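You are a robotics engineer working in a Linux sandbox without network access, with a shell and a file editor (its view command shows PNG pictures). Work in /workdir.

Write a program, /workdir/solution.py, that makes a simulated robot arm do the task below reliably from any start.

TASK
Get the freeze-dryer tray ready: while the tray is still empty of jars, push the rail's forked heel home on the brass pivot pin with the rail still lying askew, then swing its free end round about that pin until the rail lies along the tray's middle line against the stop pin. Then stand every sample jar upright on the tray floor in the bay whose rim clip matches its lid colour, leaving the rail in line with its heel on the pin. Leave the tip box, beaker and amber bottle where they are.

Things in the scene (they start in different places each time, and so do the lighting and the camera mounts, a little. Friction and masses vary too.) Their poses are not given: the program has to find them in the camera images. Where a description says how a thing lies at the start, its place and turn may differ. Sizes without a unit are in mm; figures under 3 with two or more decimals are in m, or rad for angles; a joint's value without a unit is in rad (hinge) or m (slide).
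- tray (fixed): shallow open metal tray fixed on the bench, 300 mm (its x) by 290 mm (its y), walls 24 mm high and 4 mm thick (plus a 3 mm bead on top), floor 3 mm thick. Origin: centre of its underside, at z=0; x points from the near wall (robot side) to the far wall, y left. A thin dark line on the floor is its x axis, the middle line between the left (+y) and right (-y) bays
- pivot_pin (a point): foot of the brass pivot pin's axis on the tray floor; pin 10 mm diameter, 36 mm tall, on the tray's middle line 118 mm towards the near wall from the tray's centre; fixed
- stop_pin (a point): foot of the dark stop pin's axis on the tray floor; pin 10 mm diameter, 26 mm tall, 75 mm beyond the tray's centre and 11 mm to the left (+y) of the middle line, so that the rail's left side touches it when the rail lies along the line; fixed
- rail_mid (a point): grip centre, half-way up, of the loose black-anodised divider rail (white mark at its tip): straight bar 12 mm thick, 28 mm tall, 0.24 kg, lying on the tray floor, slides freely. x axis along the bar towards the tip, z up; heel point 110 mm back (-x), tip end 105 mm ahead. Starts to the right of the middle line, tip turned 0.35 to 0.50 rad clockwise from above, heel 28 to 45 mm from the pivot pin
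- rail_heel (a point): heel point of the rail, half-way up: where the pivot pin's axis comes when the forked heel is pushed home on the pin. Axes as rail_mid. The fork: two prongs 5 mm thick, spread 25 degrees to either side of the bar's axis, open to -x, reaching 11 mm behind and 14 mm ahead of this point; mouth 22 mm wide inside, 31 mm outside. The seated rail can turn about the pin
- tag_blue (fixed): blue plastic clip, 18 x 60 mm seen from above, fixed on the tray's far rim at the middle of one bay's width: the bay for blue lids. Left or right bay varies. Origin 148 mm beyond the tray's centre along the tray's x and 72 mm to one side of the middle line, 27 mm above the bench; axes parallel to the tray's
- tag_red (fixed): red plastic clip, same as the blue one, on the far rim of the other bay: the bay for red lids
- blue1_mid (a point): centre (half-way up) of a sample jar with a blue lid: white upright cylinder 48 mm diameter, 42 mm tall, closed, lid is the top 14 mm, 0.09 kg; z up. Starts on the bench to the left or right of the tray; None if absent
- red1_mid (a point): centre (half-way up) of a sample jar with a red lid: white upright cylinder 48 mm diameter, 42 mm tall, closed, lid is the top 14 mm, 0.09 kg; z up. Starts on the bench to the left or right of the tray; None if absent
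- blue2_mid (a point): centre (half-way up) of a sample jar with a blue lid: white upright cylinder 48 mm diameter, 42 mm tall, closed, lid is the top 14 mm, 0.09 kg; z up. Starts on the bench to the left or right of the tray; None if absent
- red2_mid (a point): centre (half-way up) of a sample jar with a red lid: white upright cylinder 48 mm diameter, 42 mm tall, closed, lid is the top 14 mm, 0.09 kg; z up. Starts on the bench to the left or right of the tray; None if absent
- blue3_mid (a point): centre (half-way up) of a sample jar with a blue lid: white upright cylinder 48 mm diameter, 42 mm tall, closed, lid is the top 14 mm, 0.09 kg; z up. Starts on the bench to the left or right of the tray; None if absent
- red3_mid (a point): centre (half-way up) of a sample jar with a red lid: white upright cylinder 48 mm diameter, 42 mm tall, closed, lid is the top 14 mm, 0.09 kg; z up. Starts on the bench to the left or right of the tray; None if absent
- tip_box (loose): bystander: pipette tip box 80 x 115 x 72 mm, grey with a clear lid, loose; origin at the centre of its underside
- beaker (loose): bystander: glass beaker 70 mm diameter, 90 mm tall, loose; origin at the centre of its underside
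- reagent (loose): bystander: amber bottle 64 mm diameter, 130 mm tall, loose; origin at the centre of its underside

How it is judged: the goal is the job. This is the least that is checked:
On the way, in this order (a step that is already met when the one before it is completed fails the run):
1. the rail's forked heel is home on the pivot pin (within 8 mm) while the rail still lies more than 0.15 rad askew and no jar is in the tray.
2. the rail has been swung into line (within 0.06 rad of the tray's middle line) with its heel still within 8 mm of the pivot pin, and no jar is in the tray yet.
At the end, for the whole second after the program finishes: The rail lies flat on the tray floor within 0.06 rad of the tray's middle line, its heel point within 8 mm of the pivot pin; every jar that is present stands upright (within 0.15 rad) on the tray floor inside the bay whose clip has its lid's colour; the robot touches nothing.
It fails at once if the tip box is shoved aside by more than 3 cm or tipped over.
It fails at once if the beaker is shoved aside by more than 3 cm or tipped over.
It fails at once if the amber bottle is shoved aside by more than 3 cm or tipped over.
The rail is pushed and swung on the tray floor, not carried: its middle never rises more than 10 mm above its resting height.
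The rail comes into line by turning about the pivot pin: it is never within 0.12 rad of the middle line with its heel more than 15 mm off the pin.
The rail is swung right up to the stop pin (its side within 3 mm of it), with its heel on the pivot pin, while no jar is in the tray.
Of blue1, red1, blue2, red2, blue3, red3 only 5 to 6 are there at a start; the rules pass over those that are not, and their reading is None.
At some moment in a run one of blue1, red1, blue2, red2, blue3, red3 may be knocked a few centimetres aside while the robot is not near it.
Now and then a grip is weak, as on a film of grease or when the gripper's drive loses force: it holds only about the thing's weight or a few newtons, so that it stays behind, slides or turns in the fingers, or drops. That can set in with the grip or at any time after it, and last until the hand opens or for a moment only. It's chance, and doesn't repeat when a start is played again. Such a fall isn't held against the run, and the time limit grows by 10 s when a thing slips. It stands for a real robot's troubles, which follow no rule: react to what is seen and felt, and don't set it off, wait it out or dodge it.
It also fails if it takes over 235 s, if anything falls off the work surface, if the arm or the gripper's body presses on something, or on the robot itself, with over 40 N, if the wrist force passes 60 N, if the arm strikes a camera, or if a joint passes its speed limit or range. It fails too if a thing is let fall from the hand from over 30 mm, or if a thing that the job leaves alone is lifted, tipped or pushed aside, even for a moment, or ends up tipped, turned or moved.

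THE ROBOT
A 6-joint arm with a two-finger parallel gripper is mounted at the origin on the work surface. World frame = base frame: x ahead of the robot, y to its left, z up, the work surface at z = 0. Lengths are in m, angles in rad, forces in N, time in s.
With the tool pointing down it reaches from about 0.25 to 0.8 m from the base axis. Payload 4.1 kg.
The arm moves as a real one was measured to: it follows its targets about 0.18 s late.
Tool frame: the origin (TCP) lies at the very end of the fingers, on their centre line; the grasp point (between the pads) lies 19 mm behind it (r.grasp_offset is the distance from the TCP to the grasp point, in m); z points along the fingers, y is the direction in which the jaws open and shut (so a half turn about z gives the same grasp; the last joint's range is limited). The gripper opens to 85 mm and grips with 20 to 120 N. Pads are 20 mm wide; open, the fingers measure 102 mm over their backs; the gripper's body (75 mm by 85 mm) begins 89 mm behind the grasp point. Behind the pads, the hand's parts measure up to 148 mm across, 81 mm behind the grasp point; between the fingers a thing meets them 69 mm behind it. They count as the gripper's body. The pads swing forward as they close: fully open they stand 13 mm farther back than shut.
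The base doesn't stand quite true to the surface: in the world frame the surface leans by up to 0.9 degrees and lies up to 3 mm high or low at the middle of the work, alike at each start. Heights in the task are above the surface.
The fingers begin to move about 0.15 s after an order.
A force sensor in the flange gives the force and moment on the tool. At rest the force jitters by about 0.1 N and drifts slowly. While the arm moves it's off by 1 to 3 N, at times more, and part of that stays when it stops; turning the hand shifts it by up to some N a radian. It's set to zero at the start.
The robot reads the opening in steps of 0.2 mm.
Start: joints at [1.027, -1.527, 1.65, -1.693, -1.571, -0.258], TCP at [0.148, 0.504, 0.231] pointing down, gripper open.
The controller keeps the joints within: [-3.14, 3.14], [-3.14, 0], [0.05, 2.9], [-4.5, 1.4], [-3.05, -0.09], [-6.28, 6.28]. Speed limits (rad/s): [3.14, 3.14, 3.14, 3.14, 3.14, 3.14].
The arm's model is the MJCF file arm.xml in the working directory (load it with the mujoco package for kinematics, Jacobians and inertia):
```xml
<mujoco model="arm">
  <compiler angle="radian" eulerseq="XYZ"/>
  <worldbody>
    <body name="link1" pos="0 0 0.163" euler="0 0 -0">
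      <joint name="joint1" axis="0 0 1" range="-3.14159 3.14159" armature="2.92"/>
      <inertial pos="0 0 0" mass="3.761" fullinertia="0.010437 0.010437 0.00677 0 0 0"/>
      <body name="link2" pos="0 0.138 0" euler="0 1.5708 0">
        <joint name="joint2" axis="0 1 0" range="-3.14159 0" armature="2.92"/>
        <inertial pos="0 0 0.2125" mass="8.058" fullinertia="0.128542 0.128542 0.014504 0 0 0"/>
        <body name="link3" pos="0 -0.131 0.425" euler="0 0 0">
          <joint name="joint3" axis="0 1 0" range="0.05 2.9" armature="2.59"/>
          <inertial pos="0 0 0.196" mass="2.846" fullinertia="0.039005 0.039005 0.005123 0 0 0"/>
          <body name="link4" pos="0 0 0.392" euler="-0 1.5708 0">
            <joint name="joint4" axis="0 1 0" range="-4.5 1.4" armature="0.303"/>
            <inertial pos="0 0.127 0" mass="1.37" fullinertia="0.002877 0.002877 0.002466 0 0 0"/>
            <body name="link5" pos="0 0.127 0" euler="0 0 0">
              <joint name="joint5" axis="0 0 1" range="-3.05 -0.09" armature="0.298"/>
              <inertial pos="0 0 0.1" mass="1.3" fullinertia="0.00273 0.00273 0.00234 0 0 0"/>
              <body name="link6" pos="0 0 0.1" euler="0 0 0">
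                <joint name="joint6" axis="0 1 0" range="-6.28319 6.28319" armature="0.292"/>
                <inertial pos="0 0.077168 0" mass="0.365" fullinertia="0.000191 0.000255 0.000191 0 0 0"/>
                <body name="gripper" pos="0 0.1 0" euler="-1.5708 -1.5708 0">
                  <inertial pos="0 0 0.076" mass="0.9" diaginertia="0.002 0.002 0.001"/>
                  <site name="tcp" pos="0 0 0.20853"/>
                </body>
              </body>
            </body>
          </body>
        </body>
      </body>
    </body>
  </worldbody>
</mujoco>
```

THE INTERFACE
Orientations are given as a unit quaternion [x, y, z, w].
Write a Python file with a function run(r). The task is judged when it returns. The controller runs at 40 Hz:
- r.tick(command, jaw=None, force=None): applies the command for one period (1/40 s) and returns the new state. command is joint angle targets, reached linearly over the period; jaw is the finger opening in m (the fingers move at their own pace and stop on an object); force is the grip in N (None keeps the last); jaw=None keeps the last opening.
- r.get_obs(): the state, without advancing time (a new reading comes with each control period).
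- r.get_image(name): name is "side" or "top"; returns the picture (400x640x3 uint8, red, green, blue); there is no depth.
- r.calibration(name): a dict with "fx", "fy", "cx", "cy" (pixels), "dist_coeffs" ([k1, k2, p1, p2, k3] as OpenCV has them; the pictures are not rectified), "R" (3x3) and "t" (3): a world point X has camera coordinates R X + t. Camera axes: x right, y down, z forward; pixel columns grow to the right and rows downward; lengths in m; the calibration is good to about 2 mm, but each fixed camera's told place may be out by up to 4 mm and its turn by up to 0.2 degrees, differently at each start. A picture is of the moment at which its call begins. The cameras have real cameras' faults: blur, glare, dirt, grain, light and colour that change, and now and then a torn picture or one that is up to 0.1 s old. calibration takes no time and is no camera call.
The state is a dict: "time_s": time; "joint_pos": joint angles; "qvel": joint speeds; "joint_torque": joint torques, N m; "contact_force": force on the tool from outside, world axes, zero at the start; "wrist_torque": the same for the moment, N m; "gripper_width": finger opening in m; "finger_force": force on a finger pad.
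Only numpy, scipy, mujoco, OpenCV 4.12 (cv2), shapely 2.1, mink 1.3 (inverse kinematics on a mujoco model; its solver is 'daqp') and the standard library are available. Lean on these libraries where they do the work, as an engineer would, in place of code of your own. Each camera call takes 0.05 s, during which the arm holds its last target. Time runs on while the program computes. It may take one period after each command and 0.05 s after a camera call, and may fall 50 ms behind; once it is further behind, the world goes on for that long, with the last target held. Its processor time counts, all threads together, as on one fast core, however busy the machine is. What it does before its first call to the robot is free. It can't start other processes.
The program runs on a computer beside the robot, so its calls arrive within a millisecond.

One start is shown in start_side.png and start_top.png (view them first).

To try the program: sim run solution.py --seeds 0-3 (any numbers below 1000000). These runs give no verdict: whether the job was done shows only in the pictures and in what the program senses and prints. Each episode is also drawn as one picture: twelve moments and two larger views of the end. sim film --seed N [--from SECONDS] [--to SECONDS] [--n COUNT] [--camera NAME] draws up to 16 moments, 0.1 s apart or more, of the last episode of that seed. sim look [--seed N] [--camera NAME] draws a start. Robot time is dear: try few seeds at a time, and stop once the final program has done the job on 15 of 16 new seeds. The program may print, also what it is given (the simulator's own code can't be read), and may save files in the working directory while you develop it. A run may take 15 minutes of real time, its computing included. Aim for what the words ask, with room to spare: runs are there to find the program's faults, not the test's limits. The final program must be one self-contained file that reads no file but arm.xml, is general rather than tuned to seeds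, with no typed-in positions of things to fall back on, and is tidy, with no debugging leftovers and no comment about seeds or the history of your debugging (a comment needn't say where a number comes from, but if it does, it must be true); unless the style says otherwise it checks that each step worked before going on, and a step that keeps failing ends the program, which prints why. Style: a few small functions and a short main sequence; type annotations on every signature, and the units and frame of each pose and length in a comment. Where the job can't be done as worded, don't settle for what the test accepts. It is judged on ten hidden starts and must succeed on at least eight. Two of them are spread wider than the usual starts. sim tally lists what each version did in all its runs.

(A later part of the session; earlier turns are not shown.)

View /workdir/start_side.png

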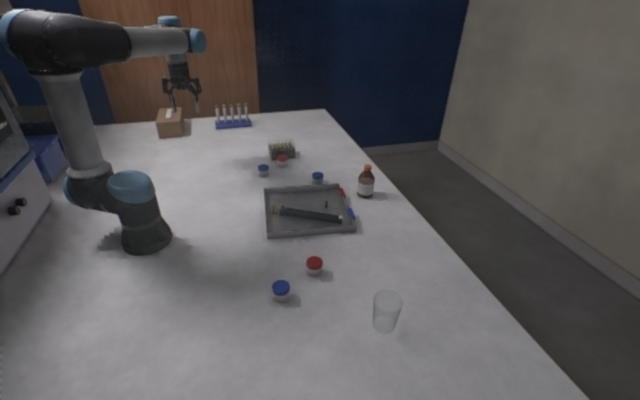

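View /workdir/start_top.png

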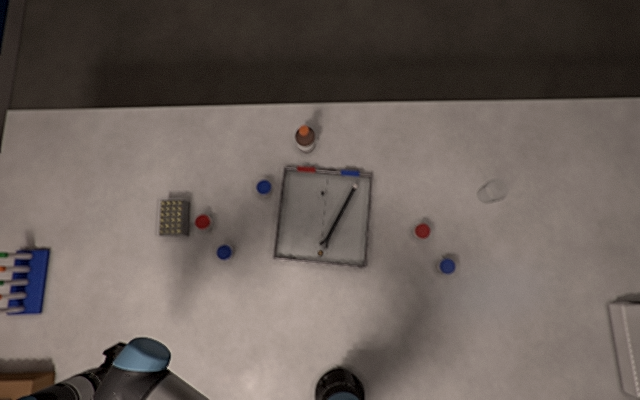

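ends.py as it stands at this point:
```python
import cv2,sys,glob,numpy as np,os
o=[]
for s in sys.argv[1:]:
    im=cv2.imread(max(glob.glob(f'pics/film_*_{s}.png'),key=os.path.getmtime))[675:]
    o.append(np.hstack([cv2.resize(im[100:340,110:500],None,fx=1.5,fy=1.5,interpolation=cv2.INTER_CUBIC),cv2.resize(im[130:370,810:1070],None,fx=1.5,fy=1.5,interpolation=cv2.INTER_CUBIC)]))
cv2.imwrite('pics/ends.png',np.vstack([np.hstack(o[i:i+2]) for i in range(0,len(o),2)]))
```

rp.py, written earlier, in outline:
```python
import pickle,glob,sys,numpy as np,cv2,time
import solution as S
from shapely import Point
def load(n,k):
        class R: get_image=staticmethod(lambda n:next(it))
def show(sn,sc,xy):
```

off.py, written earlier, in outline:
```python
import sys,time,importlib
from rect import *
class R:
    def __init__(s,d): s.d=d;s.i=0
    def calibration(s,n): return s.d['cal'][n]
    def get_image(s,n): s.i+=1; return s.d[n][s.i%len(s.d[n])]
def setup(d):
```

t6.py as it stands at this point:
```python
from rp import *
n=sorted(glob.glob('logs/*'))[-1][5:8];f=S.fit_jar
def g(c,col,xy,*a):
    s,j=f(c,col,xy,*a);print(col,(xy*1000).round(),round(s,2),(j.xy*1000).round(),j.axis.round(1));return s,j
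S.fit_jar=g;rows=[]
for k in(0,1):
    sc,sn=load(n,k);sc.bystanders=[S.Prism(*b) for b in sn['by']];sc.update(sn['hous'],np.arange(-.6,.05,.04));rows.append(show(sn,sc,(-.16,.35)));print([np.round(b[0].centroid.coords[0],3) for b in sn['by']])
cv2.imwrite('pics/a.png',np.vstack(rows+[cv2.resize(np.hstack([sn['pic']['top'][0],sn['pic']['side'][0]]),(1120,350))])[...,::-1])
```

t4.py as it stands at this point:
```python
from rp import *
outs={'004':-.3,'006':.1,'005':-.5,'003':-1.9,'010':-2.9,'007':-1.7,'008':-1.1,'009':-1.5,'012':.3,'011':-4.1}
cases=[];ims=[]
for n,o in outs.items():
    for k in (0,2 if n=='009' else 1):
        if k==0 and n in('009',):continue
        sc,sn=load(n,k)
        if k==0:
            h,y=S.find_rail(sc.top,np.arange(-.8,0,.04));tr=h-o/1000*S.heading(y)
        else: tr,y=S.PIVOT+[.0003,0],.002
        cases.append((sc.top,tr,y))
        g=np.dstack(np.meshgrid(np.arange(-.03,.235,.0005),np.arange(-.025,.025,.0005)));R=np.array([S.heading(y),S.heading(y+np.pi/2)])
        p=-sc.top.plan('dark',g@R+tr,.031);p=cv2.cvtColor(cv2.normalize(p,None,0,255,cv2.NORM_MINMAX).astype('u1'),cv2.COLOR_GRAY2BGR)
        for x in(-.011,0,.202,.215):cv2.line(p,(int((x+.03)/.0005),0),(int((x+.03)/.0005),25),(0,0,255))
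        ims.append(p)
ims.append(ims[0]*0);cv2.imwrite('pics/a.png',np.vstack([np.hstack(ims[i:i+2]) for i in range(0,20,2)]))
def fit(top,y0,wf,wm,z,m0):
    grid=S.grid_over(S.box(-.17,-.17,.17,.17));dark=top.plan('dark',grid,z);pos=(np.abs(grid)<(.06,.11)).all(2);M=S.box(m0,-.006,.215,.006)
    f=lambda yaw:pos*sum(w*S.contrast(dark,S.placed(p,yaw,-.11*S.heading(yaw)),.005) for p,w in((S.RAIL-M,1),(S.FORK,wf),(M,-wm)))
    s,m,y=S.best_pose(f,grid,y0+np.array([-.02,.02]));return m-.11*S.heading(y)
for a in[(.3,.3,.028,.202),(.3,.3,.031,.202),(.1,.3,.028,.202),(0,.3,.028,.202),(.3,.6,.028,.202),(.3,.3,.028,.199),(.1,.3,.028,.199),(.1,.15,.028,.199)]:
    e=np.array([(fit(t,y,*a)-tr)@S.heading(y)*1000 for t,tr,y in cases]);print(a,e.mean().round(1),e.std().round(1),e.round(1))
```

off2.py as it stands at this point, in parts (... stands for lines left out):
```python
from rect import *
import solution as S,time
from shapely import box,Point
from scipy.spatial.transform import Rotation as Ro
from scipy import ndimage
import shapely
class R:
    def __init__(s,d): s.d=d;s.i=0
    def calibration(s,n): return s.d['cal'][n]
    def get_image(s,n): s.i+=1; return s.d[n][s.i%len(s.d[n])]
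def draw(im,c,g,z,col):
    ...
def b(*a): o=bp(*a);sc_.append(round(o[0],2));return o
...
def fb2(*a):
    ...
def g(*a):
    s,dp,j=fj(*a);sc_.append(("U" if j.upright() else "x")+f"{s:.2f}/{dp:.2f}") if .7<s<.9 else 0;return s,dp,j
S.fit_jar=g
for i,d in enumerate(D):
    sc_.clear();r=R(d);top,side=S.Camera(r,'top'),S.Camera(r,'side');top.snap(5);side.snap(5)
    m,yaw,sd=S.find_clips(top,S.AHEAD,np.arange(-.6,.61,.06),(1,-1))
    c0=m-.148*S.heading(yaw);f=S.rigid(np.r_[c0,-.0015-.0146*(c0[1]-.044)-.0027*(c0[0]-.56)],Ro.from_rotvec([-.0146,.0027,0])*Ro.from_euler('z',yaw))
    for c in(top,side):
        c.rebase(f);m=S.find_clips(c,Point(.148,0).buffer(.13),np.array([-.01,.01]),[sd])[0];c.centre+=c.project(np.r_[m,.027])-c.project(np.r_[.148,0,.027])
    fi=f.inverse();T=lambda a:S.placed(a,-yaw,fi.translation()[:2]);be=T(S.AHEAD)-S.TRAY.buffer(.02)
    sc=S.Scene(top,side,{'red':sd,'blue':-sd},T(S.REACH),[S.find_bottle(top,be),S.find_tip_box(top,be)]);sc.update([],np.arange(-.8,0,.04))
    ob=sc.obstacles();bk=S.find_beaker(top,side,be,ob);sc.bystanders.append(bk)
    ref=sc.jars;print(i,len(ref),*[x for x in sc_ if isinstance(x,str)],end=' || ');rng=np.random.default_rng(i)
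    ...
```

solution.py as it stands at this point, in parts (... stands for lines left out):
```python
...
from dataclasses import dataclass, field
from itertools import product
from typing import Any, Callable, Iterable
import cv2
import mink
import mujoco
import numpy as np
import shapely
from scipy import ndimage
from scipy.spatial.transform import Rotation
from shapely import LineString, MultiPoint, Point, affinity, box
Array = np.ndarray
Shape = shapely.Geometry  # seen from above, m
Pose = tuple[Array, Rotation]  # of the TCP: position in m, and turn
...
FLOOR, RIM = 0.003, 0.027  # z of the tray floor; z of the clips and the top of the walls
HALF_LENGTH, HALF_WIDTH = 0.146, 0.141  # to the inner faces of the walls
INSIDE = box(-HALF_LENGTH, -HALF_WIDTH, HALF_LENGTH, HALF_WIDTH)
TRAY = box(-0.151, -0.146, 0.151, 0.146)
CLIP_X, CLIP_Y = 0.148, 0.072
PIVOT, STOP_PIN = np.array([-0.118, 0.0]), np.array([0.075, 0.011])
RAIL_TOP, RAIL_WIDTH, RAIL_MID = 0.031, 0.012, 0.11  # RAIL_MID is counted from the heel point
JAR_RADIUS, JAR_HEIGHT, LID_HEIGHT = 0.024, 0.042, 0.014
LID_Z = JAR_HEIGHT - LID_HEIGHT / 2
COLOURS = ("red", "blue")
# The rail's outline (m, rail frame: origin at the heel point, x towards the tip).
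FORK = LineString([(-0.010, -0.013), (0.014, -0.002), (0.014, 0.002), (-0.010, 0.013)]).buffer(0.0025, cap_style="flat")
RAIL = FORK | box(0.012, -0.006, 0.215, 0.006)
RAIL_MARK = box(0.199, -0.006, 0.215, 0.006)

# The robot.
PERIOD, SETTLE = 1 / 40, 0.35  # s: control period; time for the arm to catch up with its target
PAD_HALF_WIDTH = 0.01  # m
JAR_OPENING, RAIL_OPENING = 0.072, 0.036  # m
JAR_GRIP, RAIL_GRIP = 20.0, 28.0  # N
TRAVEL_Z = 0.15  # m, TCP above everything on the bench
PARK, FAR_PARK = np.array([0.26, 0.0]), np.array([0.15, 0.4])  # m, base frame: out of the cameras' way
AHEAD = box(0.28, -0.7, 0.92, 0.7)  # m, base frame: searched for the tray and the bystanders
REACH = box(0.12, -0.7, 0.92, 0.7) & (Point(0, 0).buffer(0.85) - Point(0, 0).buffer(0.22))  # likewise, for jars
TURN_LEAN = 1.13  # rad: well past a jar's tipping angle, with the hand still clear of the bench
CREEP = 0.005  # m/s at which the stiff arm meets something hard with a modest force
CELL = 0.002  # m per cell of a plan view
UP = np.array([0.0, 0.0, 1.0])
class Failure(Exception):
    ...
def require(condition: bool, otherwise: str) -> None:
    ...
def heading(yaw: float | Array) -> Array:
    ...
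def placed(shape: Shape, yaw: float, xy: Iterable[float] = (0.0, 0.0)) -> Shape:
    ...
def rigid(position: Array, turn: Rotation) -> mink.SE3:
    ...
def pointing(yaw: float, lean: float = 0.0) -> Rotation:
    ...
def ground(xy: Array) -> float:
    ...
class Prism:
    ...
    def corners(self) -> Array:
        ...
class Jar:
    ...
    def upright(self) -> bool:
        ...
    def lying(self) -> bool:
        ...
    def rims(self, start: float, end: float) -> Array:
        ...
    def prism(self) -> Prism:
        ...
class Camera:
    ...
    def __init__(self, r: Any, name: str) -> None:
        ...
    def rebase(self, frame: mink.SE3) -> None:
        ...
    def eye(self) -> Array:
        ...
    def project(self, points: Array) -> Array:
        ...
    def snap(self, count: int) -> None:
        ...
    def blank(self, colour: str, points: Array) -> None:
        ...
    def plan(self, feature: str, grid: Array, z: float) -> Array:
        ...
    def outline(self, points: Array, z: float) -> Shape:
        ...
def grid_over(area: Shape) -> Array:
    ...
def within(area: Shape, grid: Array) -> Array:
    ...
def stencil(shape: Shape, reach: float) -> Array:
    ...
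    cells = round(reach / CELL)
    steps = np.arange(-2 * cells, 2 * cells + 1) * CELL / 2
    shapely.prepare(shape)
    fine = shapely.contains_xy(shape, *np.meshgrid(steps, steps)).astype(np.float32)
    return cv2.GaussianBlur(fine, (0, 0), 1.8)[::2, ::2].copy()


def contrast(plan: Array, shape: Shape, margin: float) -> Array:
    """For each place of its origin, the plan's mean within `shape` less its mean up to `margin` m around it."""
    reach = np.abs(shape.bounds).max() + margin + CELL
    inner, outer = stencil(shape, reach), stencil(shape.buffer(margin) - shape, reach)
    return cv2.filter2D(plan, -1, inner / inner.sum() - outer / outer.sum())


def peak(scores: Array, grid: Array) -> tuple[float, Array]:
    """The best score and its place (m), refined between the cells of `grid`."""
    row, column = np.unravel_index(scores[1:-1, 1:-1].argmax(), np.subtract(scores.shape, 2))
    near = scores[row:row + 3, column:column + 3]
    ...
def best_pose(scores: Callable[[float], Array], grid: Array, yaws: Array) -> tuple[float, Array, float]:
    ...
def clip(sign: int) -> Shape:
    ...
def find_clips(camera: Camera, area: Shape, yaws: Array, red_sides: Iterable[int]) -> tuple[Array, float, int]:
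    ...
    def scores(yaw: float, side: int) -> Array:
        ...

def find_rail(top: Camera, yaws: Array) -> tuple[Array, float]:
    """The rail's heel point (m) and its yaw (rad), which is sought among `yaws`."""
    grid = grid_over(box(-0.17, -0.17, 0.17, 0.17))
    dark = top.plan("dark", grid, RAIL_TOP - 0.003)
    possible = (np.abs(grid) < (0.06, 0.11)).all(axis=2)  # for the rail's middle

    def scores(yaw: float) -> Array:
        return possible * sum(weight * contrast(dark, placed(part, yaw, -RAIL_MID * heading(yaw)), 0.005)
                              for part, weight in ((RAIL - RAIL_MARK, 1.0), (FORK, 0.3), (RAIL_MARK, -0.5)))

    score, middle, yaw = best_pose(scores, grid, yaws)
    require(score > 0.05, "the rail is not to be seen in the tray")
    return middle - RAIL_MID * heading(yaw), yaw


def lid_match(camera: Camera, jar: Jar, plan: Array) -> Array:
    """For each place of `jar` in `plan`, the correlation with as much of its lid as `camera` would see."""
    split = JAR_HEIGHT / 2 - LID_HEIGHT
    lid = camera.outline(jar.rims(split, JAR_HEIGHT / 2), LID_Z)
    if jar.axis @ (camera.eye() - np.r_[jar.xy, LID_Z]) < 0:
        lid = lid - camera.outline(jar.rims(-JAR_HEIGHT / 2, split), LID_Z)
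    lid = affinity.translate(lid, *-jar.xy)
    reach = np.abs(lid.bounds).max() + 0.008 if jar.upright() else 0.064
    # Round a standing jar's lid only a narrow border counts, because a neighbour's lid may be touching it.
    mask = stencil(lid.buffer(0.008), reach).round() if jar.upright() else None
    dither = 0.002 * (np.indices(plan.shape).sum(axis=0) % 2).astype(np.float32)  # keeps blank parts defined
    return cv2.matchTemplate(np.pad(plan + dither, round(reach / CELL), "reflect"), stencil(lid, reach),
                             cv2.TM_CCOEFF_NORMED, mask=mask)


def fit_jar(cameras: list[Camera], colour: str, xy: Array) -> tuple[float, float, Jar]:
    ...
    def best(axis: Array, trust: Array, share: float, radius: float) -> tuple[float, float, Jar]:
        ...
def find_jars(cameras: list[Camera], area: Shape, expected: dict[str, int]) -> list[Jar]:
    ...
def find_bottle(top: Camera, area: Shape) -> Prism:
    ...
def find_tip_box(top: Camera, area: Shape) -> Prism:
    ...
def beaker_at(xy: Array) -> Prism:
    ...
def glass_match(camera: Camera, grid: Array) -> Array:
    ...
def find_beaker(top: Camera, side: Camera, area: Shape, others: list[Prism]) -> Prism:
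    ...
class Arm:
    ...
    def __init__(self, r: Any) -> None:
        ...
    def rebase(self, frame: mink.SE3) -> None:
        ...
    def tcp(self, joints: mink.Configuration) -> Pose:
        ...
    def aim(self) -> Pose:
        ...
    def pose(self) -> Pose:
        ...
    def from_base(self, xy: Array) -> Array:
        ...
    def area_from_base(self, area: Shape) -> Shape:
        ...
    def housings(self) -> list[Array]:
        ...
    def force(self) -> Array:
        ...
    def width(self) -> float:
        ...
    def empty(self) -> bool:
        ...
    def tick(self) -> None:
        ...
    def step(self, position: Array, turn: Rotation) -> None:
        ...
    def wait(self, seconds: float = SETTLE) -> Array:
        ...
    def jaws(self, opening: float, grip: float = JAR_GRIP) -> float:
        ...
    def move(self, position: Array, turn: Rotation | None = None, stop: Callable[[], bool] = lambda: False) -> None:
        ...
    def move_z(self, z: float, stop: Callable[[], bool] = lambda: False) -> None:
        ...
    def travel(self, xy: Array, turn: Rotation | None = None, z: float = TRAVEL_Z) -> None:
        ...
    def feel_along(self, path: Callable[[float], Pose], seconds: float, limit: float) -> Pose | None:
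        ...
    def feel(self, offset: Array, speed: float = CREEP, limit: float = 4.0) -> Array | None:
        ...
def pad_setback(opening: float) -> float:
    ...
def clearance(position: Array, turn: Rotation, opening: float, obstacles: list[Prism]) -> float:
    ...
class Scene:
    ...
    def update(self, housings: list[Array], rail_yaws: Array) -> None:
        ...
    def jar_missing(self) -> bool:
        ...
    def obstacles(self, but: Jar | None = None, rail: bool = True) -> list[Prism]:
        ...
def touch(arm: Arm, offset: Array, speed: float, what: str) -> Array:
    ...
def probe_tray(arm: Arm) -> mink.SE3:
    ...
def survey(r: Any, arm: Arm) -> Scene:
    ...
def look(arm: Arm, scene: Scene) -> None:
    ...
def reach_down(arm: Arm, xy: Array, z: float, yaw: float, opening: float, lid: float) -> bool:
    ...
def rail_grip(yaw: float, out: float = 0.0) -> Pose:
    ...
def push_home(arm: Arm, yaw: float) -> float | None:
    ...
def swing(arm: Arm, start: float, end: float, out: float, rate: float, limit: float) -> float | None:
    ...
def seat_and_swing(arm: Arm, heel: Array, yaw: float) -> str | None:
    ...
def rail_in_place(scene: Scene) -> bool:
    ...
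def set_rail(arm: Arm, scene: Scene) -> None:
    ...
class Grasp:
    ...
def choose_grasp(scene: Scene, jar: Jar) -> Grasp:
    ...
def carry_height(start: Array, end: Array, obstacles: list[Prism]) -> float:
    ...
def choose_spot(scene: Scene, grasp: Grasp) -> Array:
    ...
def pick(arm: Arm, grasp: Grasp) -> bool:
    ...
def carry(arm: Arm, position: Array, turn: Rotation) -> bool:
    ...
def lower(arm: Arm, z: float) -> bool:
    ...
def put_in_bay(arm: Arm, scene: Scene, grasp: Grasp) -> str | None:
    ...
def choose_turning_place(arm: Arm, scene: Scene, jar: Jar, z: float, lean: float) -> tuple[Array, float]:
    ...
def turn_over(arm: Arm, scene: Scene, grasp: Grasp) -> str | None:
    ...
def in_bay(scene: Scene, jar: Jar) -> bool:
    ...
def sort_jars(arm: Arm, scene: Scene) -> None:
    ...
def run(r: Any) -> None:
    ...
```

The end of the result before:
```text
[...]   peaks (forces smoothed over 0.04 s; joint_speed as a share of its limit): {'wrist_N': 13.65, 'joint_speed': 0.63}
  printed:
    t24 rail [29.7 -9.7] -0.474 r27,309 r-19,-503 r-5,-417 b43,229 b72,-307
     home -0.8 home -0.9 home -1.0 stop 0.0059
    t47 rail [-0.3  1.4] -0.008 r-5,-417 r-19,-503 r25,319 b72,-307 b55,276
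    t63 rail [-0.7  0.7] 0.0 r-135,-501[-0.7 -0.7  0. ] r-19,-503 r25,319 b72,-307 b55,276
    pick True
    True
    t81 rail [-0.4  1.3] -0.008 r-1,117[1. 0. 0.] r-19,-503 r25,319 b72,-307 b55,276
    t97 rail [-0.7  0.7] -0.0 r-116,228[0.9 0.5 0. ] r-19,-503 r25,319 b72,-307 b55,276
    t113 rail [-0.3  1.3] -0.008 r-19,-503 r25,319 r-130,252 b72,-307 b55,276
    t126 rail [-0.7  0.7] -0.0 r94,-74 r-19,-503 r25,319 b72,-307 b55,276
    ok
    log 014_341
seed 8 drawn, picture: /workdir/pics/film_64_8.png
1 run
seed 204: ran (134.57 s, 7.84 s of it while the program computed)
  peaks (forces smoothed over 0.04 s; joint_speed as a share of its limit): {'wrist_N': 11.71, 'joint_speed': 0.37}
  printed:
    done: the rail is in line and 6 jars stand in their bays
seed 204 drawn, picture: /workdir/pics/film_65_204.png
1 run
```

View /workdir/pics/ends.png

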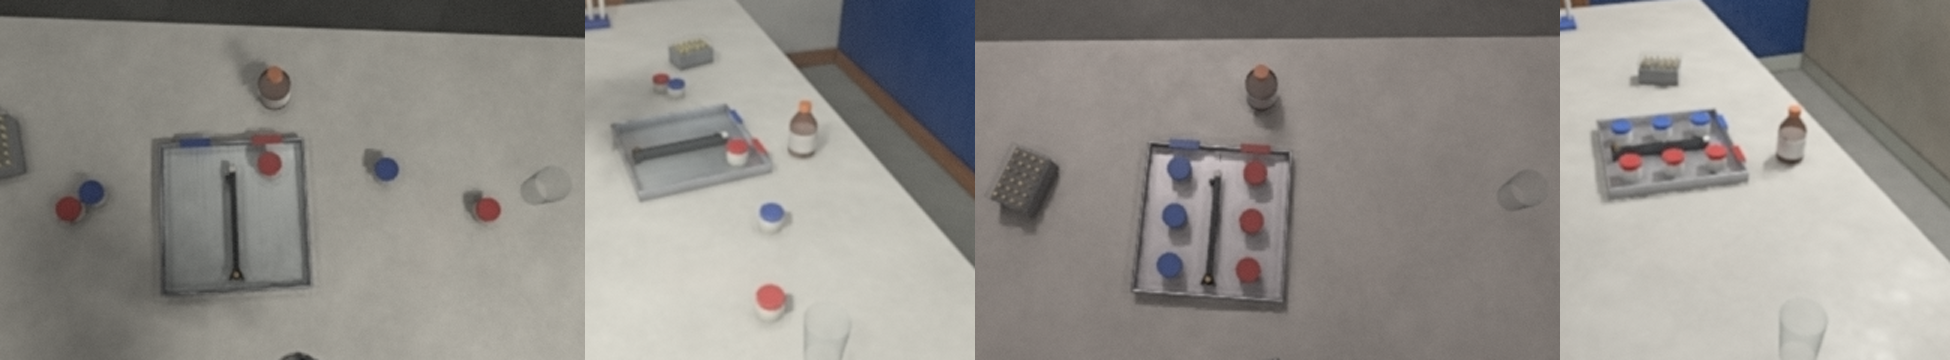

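```bash
cd /workdir; md5sum solution.py; sim run solution.py --seeds 300-303 | grep -v -e drawn -e printed; sim run solution.py --seeds 304-307| grep -v -e drawn -e printed; python3 ends.py 300 301 302 303 304 305 306 307
```

View /workdir/pics/ends.png

```text
0ea0838c5ead192aa8de2f7c5862c7a3  solution.py
seed 300: ran (140.39 s, 8.34 s of it while the program computed)
  peaks (forces smoothed over 0.04 s; joint_speed as a share of its limit): {'wrist_N': 11.96, 'joint_speed': 0.47}
    lost the jar
    done: the rail is in line and 6 jars stand in their bays
seed 301: ran (65.64 s, 6.87 s of it while the program computed)
  peaks (forces smoothed over 0.04 s; joint_speed as a share of its limit): {'wrist_N': 15.92, 'joint_speed': 0.36}
    the rail ran into something
    the rail ran into something
    the rail ran into something
    the rail ran into something
    stopped: the rail could not be set
seed 302: ran (130.56 s, 7.78 s of it while the program computed)
  peaks (forces smoothed over 0.04 s; joint_speed as a share of its limit): {'wrist_N': 13.9, 'joint_speed': 0.36}
    done: the rail is in line and 6 jars stand in their bays
seed 303: ran (131.91 s, 8.13 s of it while the program computed)
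  peaks (forces smoothed over 0.04 s; joint_speed as a share of its limit): {'wrist_N': 13.75, 'joint_speed': 0.46}
    done: the rail is in line and 6 jars stand in their bays
4 run
seed 304: ran (117.67 s, 7.58 s of it while the program computed)
  peaks (forces smoothed over 0.04 s; joint_speed as a share of its limit): {'wrist_N': 12.83, 'joint_speed': 0.39}
    done: the rail is in line and 5 jars stand in their bays
seed 305: ran (125.27 s, 7.83 s of it while the program computed)
  peaks (forces smoothed over 0.04 s; joint_speed as a share of its limit): {'wrist_N': 11.53, 'joint_speed': 0.46}
    lost the jar
    done: the rail is in line and 5 jars stand in their bays
seed 306: ran (124.89 s, 7.77 s of it while the program computed)
  peaks (forces smoothed over 0.04 s; joint_speed as a share of its limit): {'wrist_N': 11.83, 'joint_speed': 0.43}
    lost the jar
    done: the rail is in line and 5 jars stand in their bays
seed 307: ran (124.8 s, 7.8 s of it while the program computed)
  peaks (forces smoothed over 0.04 s; joint_speed as a share of its limit): {'wrist_N': 28.09, 'joint_speed': 0.52}
    lost the jar
    done: the rail is in line and 5 jars stand in their bays
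4 run
```

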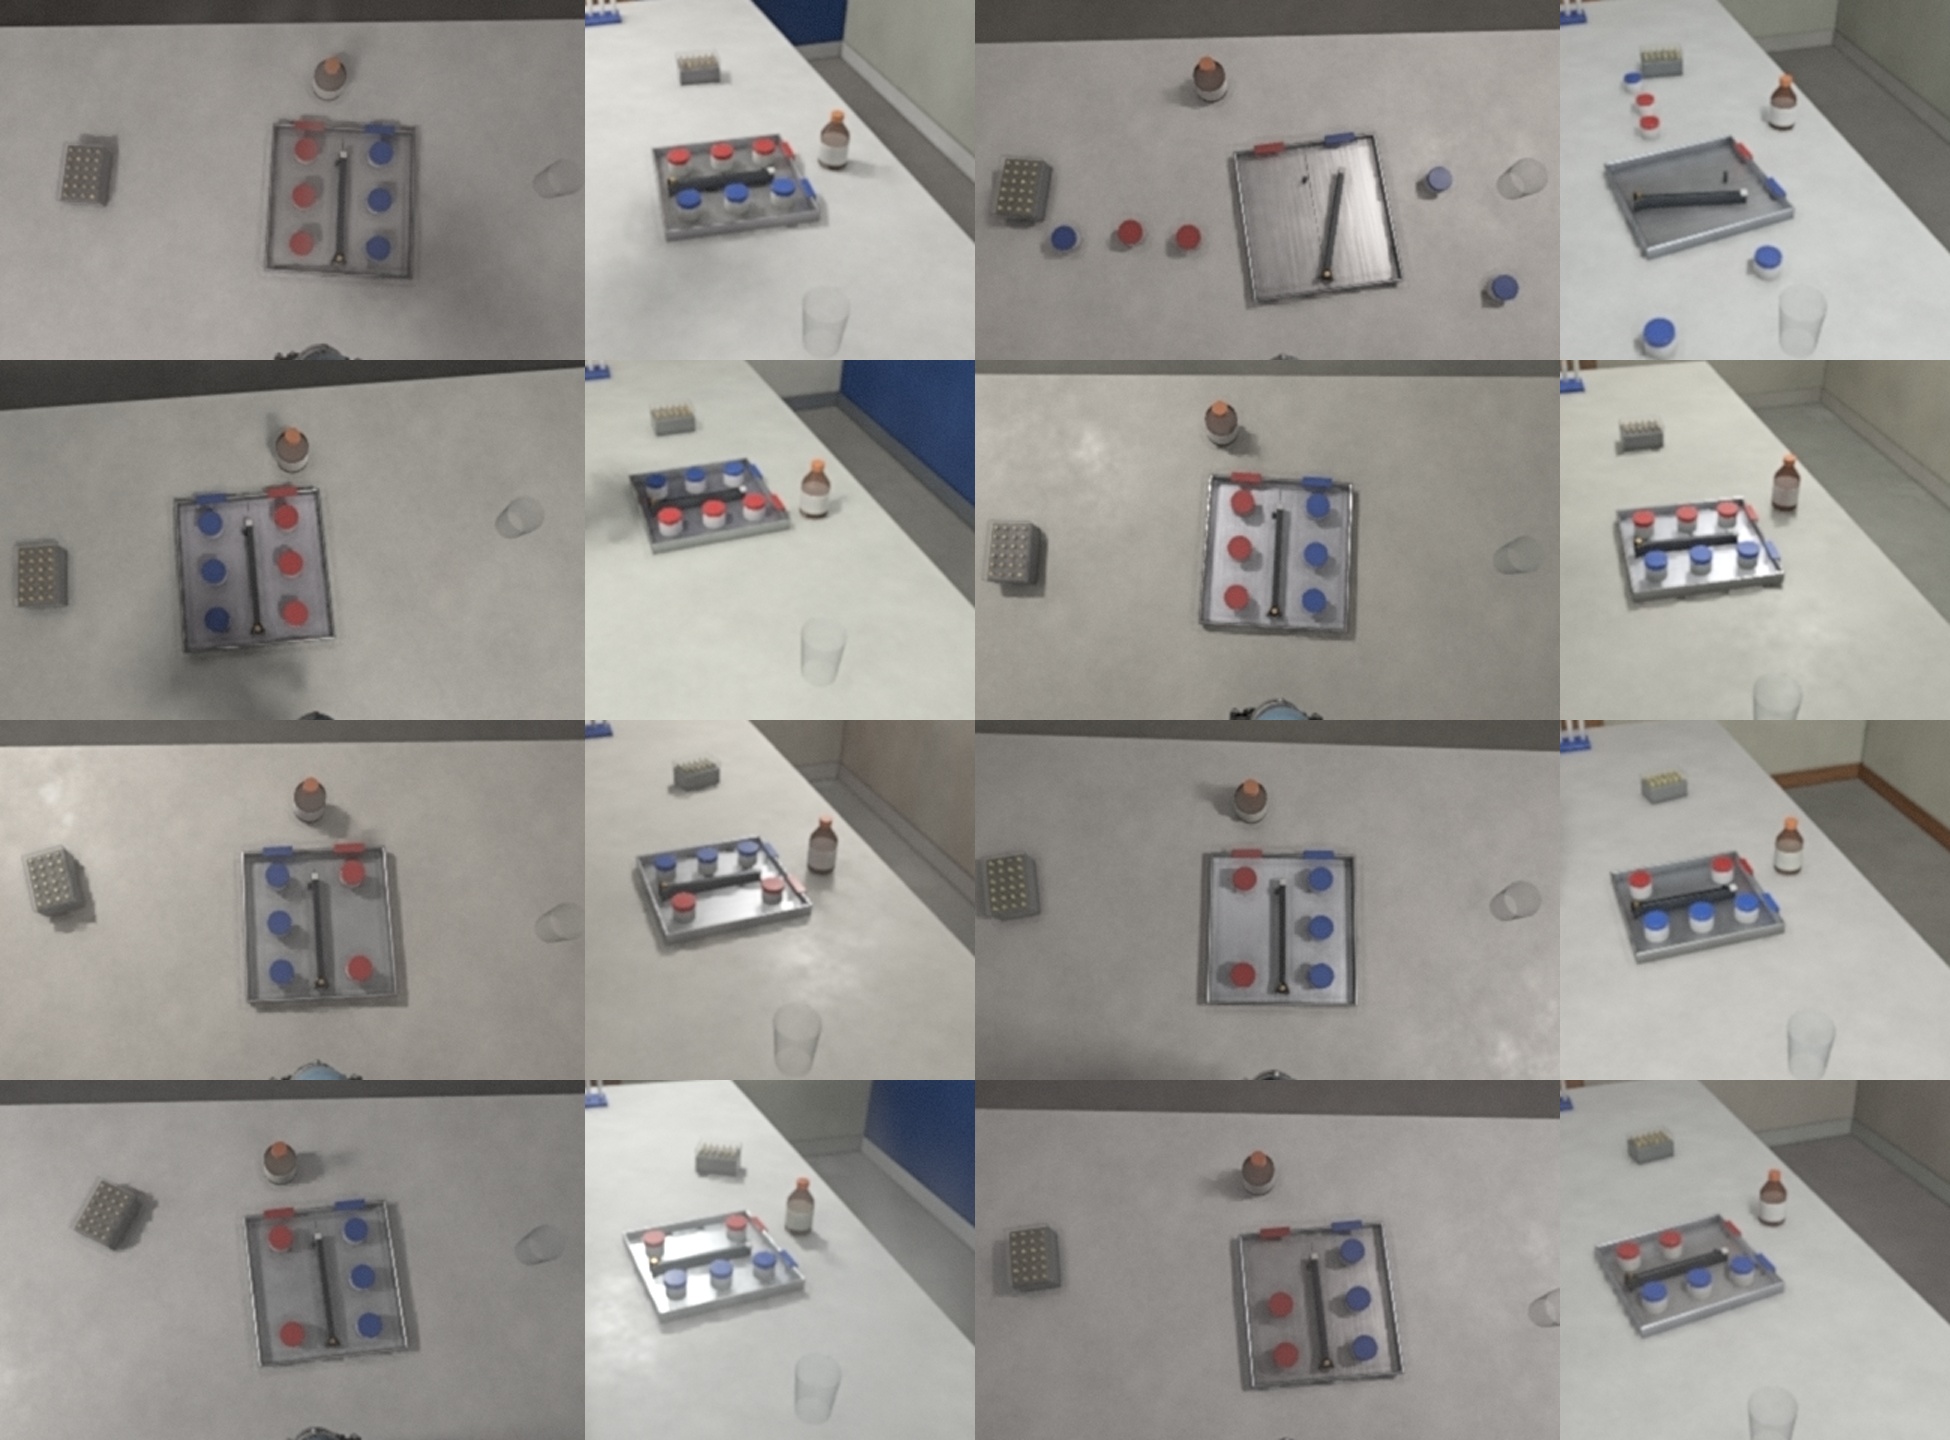

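```bash
cd /workdir; cat > e4.py <<'E'
def main(r):
    arm=Arm(r);sc=survey(r,arm)
    y=sc.yaw;reach_down(arm,sc.heel+RAIL_MID*heading(y),.011,y,RAIL_OPENING,RAIL_TOP);arm.jaws(0,28)
    print(seat_and_swing(arm,sc.heel,y),(arm.pose()[0][:2]-PIVOT)@heading(y)-RAIL_MID);arm.jaws(RAIL_OPENING);look(arm,sc)
E
cat solution.py hook.py e4.py > x.py; sim run x.py --seeds 301; cat > t6.py <<'E'
from rp import *
from off import draw
E
cat > t6.py <<'E'
from rp import *
n=sorted(glob.glob('logs/*'))[-1][5:8];rows=[]
for k in(0,1):
    sc,sn=load(n,k);h,y=S.find_rail(sc.top,np.arange(-.8,0,.04));o=[]
    for c in(sc.top,sc.side):
        g=np.dstack(np.meshgrid(np.arange(-.16,.16,.0004),np.arange(-.15,.03,.0004)))
        p=cv2.cvtColor(cv2.normalize(-c.plan('dark',g,.031),None,0,255,cv2.NORM_MINMAX).astype('u1'),cv2.COLOR_GRAY2BGR)
        cv2.polylines(p,[((np.array(S.placed(S.RAIL,y,h).convex_hull.exterior.coords)+[.16,.15])/.0004).astype('i4')],True,(0,255,0));o.append(p)
    rows.append(np.hstack(o))
cv2.imwrite('pics/a.png',np.vstack(rows))
E
python3 t6.py; sim film --seed 307 --from 45 --to 124 --n 16 --camera top
```

View /workdir/pics/a.png

```text
seed 301: ran (40.7 s, 5.28 s of it while the program computed)
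  peaks (forces smoothed over 0.04 s; joint_speed as a share of its limit): {'wrist_N': 15.92, 'joint_speed': 0.36}
  printed:
    t25 rail [ 53.5 -15.4] -0.36 r-10,253 r15,364 b35,-252 b21,493 b-190,-332
    the rail ran into something 0.018121445268365385
    t38 rail [15.5 -2.8] -0.362 r-10,254 r15,364 b35,-252 b-190,-332 b21,493
    log 015_365
seed 301 drawn, picture: /workdir/pics/film_74_301.png
1 run
picture: /workdir/pics/part_1_307.png
```

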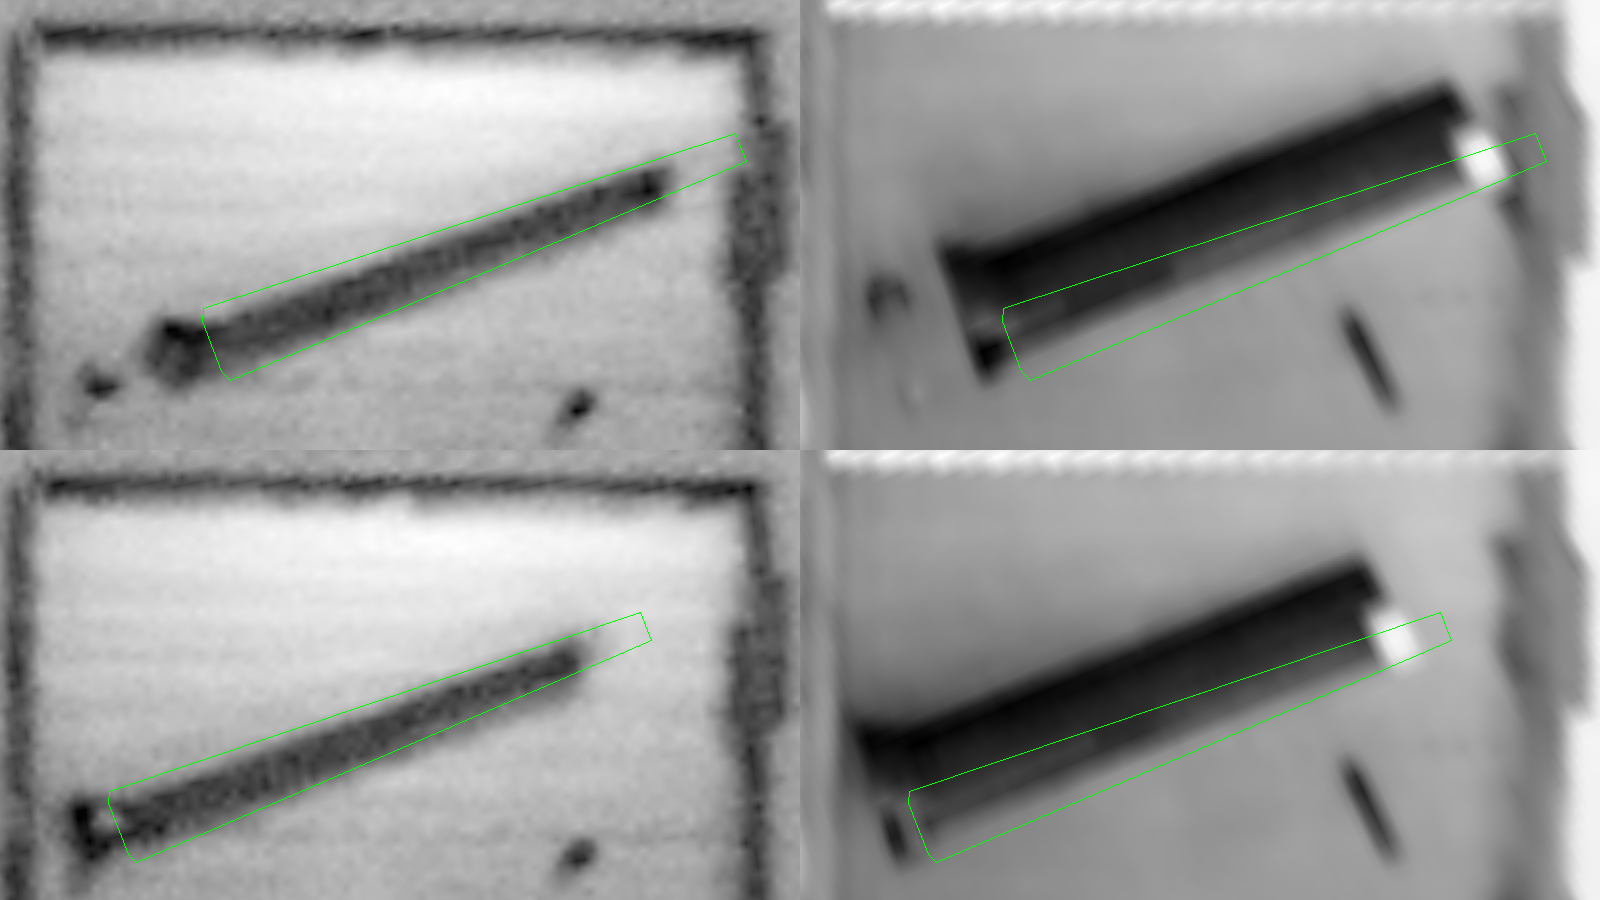

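```bash
cd /workdir; cp solution.py old.py; python3 - <<'E'
s=open('solution.py').read()
def rep(a,b,n=1):
    global s
    assert s.count(a)==n,(a,s.count(a)); s=s.replace(a,b)
rep('''def contrast(plan: Array, shape: Shape, margin: float) -> Array:
    """For each place of its origin, the plan's mean within `shape` less its mean up to `margin` m around it."""
    reach = np.abs(shape.bounds).max() + margin + CELL
    inner, outer = stencil(shape, reach), stencil(shape.buffer(margin) - shape, reach)
    return cv2.filter2D(plan, -1, inner / inner.sum() - outer / outer.sum())
''','''def difference(plan: Array, plus: Shape, minus: Shape) -> Array:
    """For each place of the shapes' origin, the plan's mean within `plus` less its mean within `minus`."""
    reach = np.abs([plus.bounds, minus.bounds]).max() + CELL
    first, second = stencil(plus, reach), stencil(minus, reach)
    return cv2.filter2D(plan, -1, first / first.sum() - second / second.sum())


def contrast(plan: Array, shape: Shape, margin: float) -> Array:
    """For each place of its origin, the plan's mean within `shape` less its mean up to `margin` m around it."""
    return difference(plan, shape, shape.buffer(margin) - shape)
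''')
a=s.index("        return possible * sum(weight");b=s.index("    score, middle, yaw = best_pose(scores, grid, yaws)")
s=s[:a]+'''        bar, fork, end, mark = (placed(part, yaw, -RAIL_MID * heading(yaw))
                                for part in (RAIL - RAIL_MARK, FORK, RAIL_END, RAIL_MARK))
        # The mark may be as bright as the floor, but the step from the black bar to it always shows.
        return possible * (contrast(dark, bar, 0.005) + 0.2 * contrast(dark, fork, 0.005)
                           + 0.4 * difference(dark, end, mark))

'''+s[b:]
rep("RAIL_MARK = box(0.199, -0.006, 0.215, 0.006)","RAIL_END, RAIL_MARK = box(0.189, -0.005, 0.199, 0.005), box(0.199, -0.006, 0.215, 0.006)  # black, then white")
open('solution.py','w').write(s)
h=open('t4.py').read()
h=h[:h.index("def fit(")].replace("'011':-4.1}","'011':-4.1,'014':-.8,'015':18.1}").replace("import *\n","import *\nimport old\n",1)
h=h.replace("h,y=S.find_rail(sc.top,np.arange(-.8,0,.04));tr=h-o/1000*S.heading(y)","h,y=old.find_rail(sc.top,np.arange(-.8,0,.04));tr=sn0[n]-o/1000*S.heading(y)")
h=h.replace("cases=[]","sn0={k:S.PIVOT+np.array(v)/1000 for k,v in {'004':(36.4,-15.3),'006':(32.3,-16.3),'005':(30.5,-15.5),'003':(35.2,-18.8),'010':(31.4,-13.9),'007':(27.3,-7.8),'008':(32.2,-10.3),'012':(32.1,-19),'011':(26.6,-8.7),'014':(29.7,-9.7),'015':(53.5,-15.4)}.items()}\ncases=[]").replace("S.PIVOT+[.0003,0],.002","S.PIVOT+[.0003,0],(.002 if n!='015' else -.36)")
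h+='''
for M in(old,S):
    r=[M.find_rail(t,np.arange(-.8,.05,.04)) for t,tr,y in cases]
    e=np.array([(h-tr)@S.heading(y)*1000 for (h,_),(t,tr,y) in zip(r,cases)]);print(e.round(1));print(np.array([yy-y for (_,yy),(t,tr,y) in zip(r,cases)]).round(3))
'''
open('t4.py','w').write(h)
h=open('off2.py').read();a=h.index("    ref=sc.jars");b=h.index("    im=avg")
h=h[:a]+"    import old;h0,y0=old.find_rail(top,np.arange(-.8,0,.04));print(i,((sc.heel-h0)*1000).round(),round(sc.yaw-y0,3),round(np.linalg.norm(sc.heel-S.PIVOT)*1000),end=' | ')\n"+h[b:]
open('off2.py','w').write(h)
E
python3 t4.py; python3 off2.py
```

View /workdir/pics/part_1_307.png

```text
[ 2.6  2.2  1.2  1.4  0.6  0.6  1.2  0.6 -1.5 -0.4 -0.5 -0.2  2.3  1.7
  0.7  1.5  1.4 -0.8 -1.  -0.8 -0.9 17.8 15.2]
[ 0.    -0.002  0.    -0.002  0.    -0.002  0.    -0.002  0.    -0.002
  0.    -0.002  0.    -0.002 -0.002  0.    -0.002  0.    -0.002  0.
 -0.002  0.    -0.006]
[ 0.2  1.6  0.7  1.1 -1.4 -0.1 -1.   0.3 -2.2 -1.3 -0.6 -0.3  1.7  1.5
  0.2  0.2  0.2 -1.1 -1.4 -1.  -1.2  0.2  3. ]
[-0.006  0.004  0.     0.004  0.006 -0.002  0.    -0.002 -0.006  0.016
  0.     0.004  0.006  0.004  0.01  -0.004  0.016  0.    -0.002  0.
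 -0.002  0.024  0.024]
0 [-1.  1.] 0.0 29 | 1 [-0.  0.] 0.0 41 | 2 [-1.  2.] -0.012 39 | 3 [-1.  1.] 0.0 37 | 4 [-2.  1.] 0.0 38 | 5 [-1.  0.] 0.0 37 | 6 [-1.  1.] 0.0 37 | 7 [-1.  2.] -0.012 37 | 8 [-0.  0.] 0.0 31 | 9 [-1.  0.] 0.0 37 | 10 [-0.  0.] 0.0 36 | 11 [-1.  0.] 0.0 37 | 12 [0. 0.] 0.0 34 | 13 [-24.  11.] 0.012 38 | 14 [-19.   9.] 0.006 40 | 15 [-1.  1.] 0.0 34 | 16 [-0.  1.] 0.0 36 | 17 [0. 0.] 0.0 36 | 18 [-1.  0.] 0.0 38 | 19 [-2.  1.] 0.0 39 | 20 [-16.   7.] 0.0 38 | 21 [-2.  1.] -0.006 40 | 22 [-0. -1.] 0.006 32 | 23 [-0.  0.] 0.0 33 | 24 [-2.  1.] 0.0 30 | 25 [-4.  2.] -0.002 41 | 26 [-1.  2.] -0.012 42 | 27 [-1.  0.] 0.0 38 | 28 [-1. -0.] 0.0 40 | 29 [-19.   9.] 0.006 31 | 30 [-2. -0.] 0.006 36 | 31 [-2.  0.] 0.006 31 | 32 [-0.  0.] 0.0 43 | 33 [-1.  0.] 0.0 37 | 34 [-0.  1.] -0.012 30 | 35 [-0.  1.] 0.0 39 |
```

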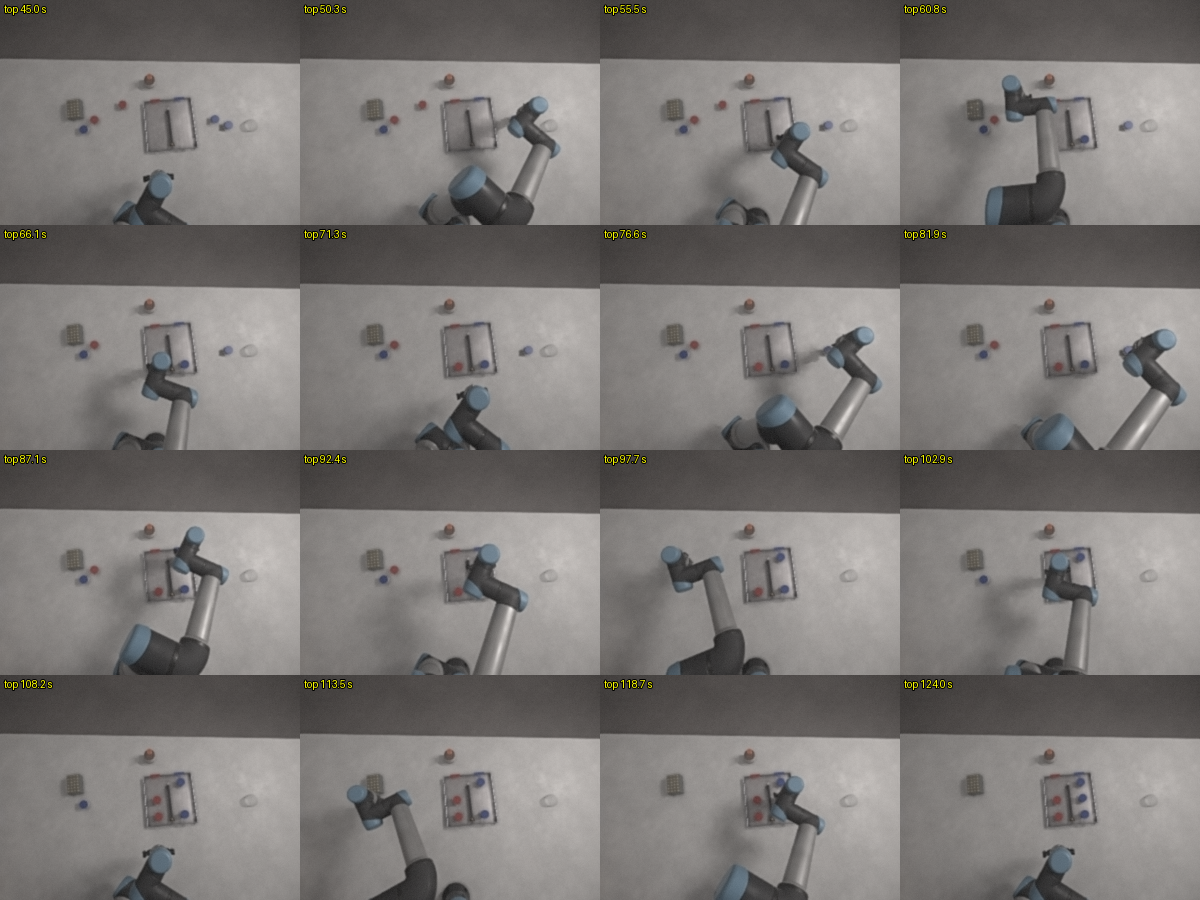

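```bash
cd /workdir; python3 - <<'E'
s=open('solution.py').read()
a=s.index("    def scores(yaw: float) -> Array:\n        bar, fork");b=s.index("def lid_match")
s=s[:a]+'''    def drawn(part: Shape, yaw: float) -> Shape:
        return placed(part, yaw, -RAIL_MID * heading(yaw))

    def bar_scores(yaw: float) -> Array:
        return contrast(dark, drawn(RAIL - RAIL_MARK, yaw), 0.005) * possible

    score, middle, yaw = best_pose(bar_scores, grid, yaws)
    require(score > 0.04, "the rail is not to be seen in the tray")
    # That fixes the rail's line. Its place along it comes from the fork and the step from black to the white mark.
    along, aside = ((grid - middle) @ heading(yaw + turn) for turn in (0.0, np.pi / 2))
    ends = (bar_scores(yaw) + 0.2 * contrast(dark, drawn(FORK, yaw), 0.005)
            + 0.4 * difference(dark, drawn(RAIL_END, yaw), drawn(RAIL_MARK, yaw)))
    place = peak(ends * ((np.abs(along) < 0.035) & (np.abs(aside) < 0.003)), grid)[1]
    return middle + ((place - middle) @ heading(yaw) - RAIL_MID) * heading(yaw), yaw


'''+s[b:]
open('solution.py','w').write(s)
E
python3 t4.py | tail -4; python3 off2.py;  awk 'length>120{print FILENAME": "FNR}' solution.py
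cat > t8.py <<'E'
from rp import *
E=[]
for fn in sorted(glob.glob('logs/*'))[3:11]:
    n=fn[5:8]
    for k in range(2,len(pickle.load(open(fn,'rb'))['sn'])):
        sc,sn=load(n,k);h,y=S.find_rail(sc.top,np.arange(-.3,.05,.04));E.append([*(h-S.PIVOT)*1000,y])
E=np.array(E);print(len(E),E.min(0).round(3),E.max(0).round(3))
E
python3 t8.py
```

```text
  0.2  0.2  1.  -1.1 -1.4 -1.  -0.9  1.   4. ]
[ 0.    -0.002  0.    -0.002  0.012 -0.002 -0.006 -0.002 -0.006 -0.002
  0.006  0.01   0.006 -0.002  0.01  -0.01  -0.002  0.    -0.002  0.
 -0.008  0.     0.   ]
0 [-1.  1.] 0.0 29 | 1 [-0.  0.] 0.0 41 | 2 [-0.  2.] -0.012 39 | 3 [-1.  1.] 0.0 37 | 4 [-2.  1.] 0.0 38 | 5 [-1.  0.] 0.0 37 | 6 [-0.  1.] -0.006 37 | 7 [-2.  4.] -0.024 35 | 8 [-0. -0.] 0.0 31 | 9 [-0.  1.] 0.0 37 | 10 [-0.  0.] 0.0 36 | 11 [-1. -1.] 0.012 37 | 12 [ 0. -0.] 0.0 34 | 13 [-24.  12.] 0.0 38 | 14 [-19.   9.] 0.006 40 | 15 [-1.  1.] 0.0 34 | 16 [-1. -1.] 0.012 36 | 17 [-0. -1.] 0.012 36 | 18 [-1.  1.] 0.0 38 | 19 [-2.  1.] 0.0 39 | 20 [-16.   7.] 0.0 38 | 21 [-1.  3.] -0.018 39 | 22 [-3.  1.] 0.012 28 | 23 [-2. -2.] 0.022 34 | 24 [-2.  1.] 0.0 30 | 25 [-4.  2.] -0.002 41 | 26 [-2. -0.] 0.006 42 | 27 [-1. -0.] 0.004 38 | 28 [-1.  1.] -0.006 40 | 29 [-19.   9.] 0.006 31 | 30 [-2. -0.] 0.012 35 | 31 [-3. -1.] 0.012 31 | 32 [0. 1.] -0.006 42 | 33 [-1.  0.] 0.0 37 | 34 [-1.  1.] -0.006 30 | 35 [-1.  0.] 0.01 39 | 46 [-1.189e+00 -2.006e+00  2.000e-03] [1.978 0.524 0.014]
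```

```bash
cd /workdir; python3 - <<'E'
s=open('solution.py').read()
a=s.index("    def bar_scores");b=s.index("    place = peak(ends")
s=s[:a]+'''    def scores(yaw: float, *parts: tuple[Shape, float]) -> Array:
        return possible * sum(weight * contrast(dark, drawn(part, yaw), 0.005) for part, weight in parts)

    black = (RAIL - RAIL_MARK, 1.0), (FORK, 0.3)
    score, middle, yaw = best_pose(lambda yaw: scores(yaw, *black, (RAIL_MARK, -0.3)), grid, yaws)
    require(score > 0.04, "the rail is not to be seen in the tray")
    # That fixes the rail's line. The mark may be as bright as the floor, so the place along the line is taken
    # from the step between the black bar and the mark, which shows in any light.
    along, aside = ((grid - middle) @ heading(yaw + turn) for turn in (0.0, np.pi / 2))
    ends = scores(yaw, *black) + 0.4 * difference(dark, drawn(RAIL_END, yaw), drawn(RAIL_MARK, yaw))
'''+s[b:]
open('solution.py','w').write(s)
E
python3 t4.py | tail -4; python3 off2.py; python3 t8.py; awk 'length>120{print FILENAME": "FNR}' solution.py; sim run solution.py --seeds 301 | grep -v drawn
```

```text
 -0.   0.2  0.8 -1.1 -1.4 -1.  -0.7  0.1  4.4]
[ 0.    -0.002  0.    -0.002  0.    -0.002  0.    -0.002  0.    -0.002
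  0.    -0.002  0.012 -0.002 -0.002  0.002 -0.002 -0.006 -0.002 -0.006
 -0.014  0.016 -0.006]
0 [-1.  0.] 0.0 29 | 1 [-0.  0.] 0.0 41 | 2 [-1.  1.] 0.0 39 | 3 [-1.  1.] 0.0 36 | 4 [-2.  1.] 0.0 38 | 5 [-1.  0.] 0.0 37 | 6 [-1.  0.] 0.0 37 | 7 [-1.  1.] 0.0 37 | 8 [-0.  0.] 0.0 31 | 9 [-0.  0.] 0.0 37 | 10 [-0.  0.] 0.0 36 | 11 [-1.  0.] 0.0 37 | 12 [-0. -0.] 0.0 34 | 13 [-24.  12.] 0.0 38 | 14 [-19.   9.] 0.006 39 | 15 [-1.  1.] 0.0 34 | 16 [-1.  1.] 0.0 36 | 17 [-0. -0.] 0.0 36 | 18 [-1.  0.] 0.0 38 | 19 [-2.  1.] 0.0 39 | 20 [-17.   8.] 0.0 37 | 21 [-1.  1.] -0.006 40 | 22 [-0. -1.] 0.008 32 | 23 [-1.  0.] 0.0 33 | 24 [-2.  1.] 0.0 30 | 25 [-4.  2.] -0.002 41 | 26 [-2.  1.] 0.0 41 | 27 [-1. -0.] 0.006 38 | 28 [-1.  0.] 0.0 40 | 29 [-23.  11.] 0.006 27 | 30 [-2.  0.] 0.006 35 | 31 [-2.  1.] 0.0 32 | 32 [-0.  0.] 0.0 42 | 33 [-1.  0.] 0.0 37 | 34 [-1.  0.] -0.006 30 | 35 [-0.  0.] 0.0 39 | 46 [-1.015 -1.423  0.002] [1.883 0.451 0.008]
seed 301: ran (118.57 s, 7.95 s of it while the program computed)
  peaks (forces smoothed over 0.04 s; joint_speed as a share of its limit): {'wrist_N': 13.54, 'joint_speed': 0.36}
  printed:
    done: the rail is in line and 5 jars stand in their bays
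1 run
```

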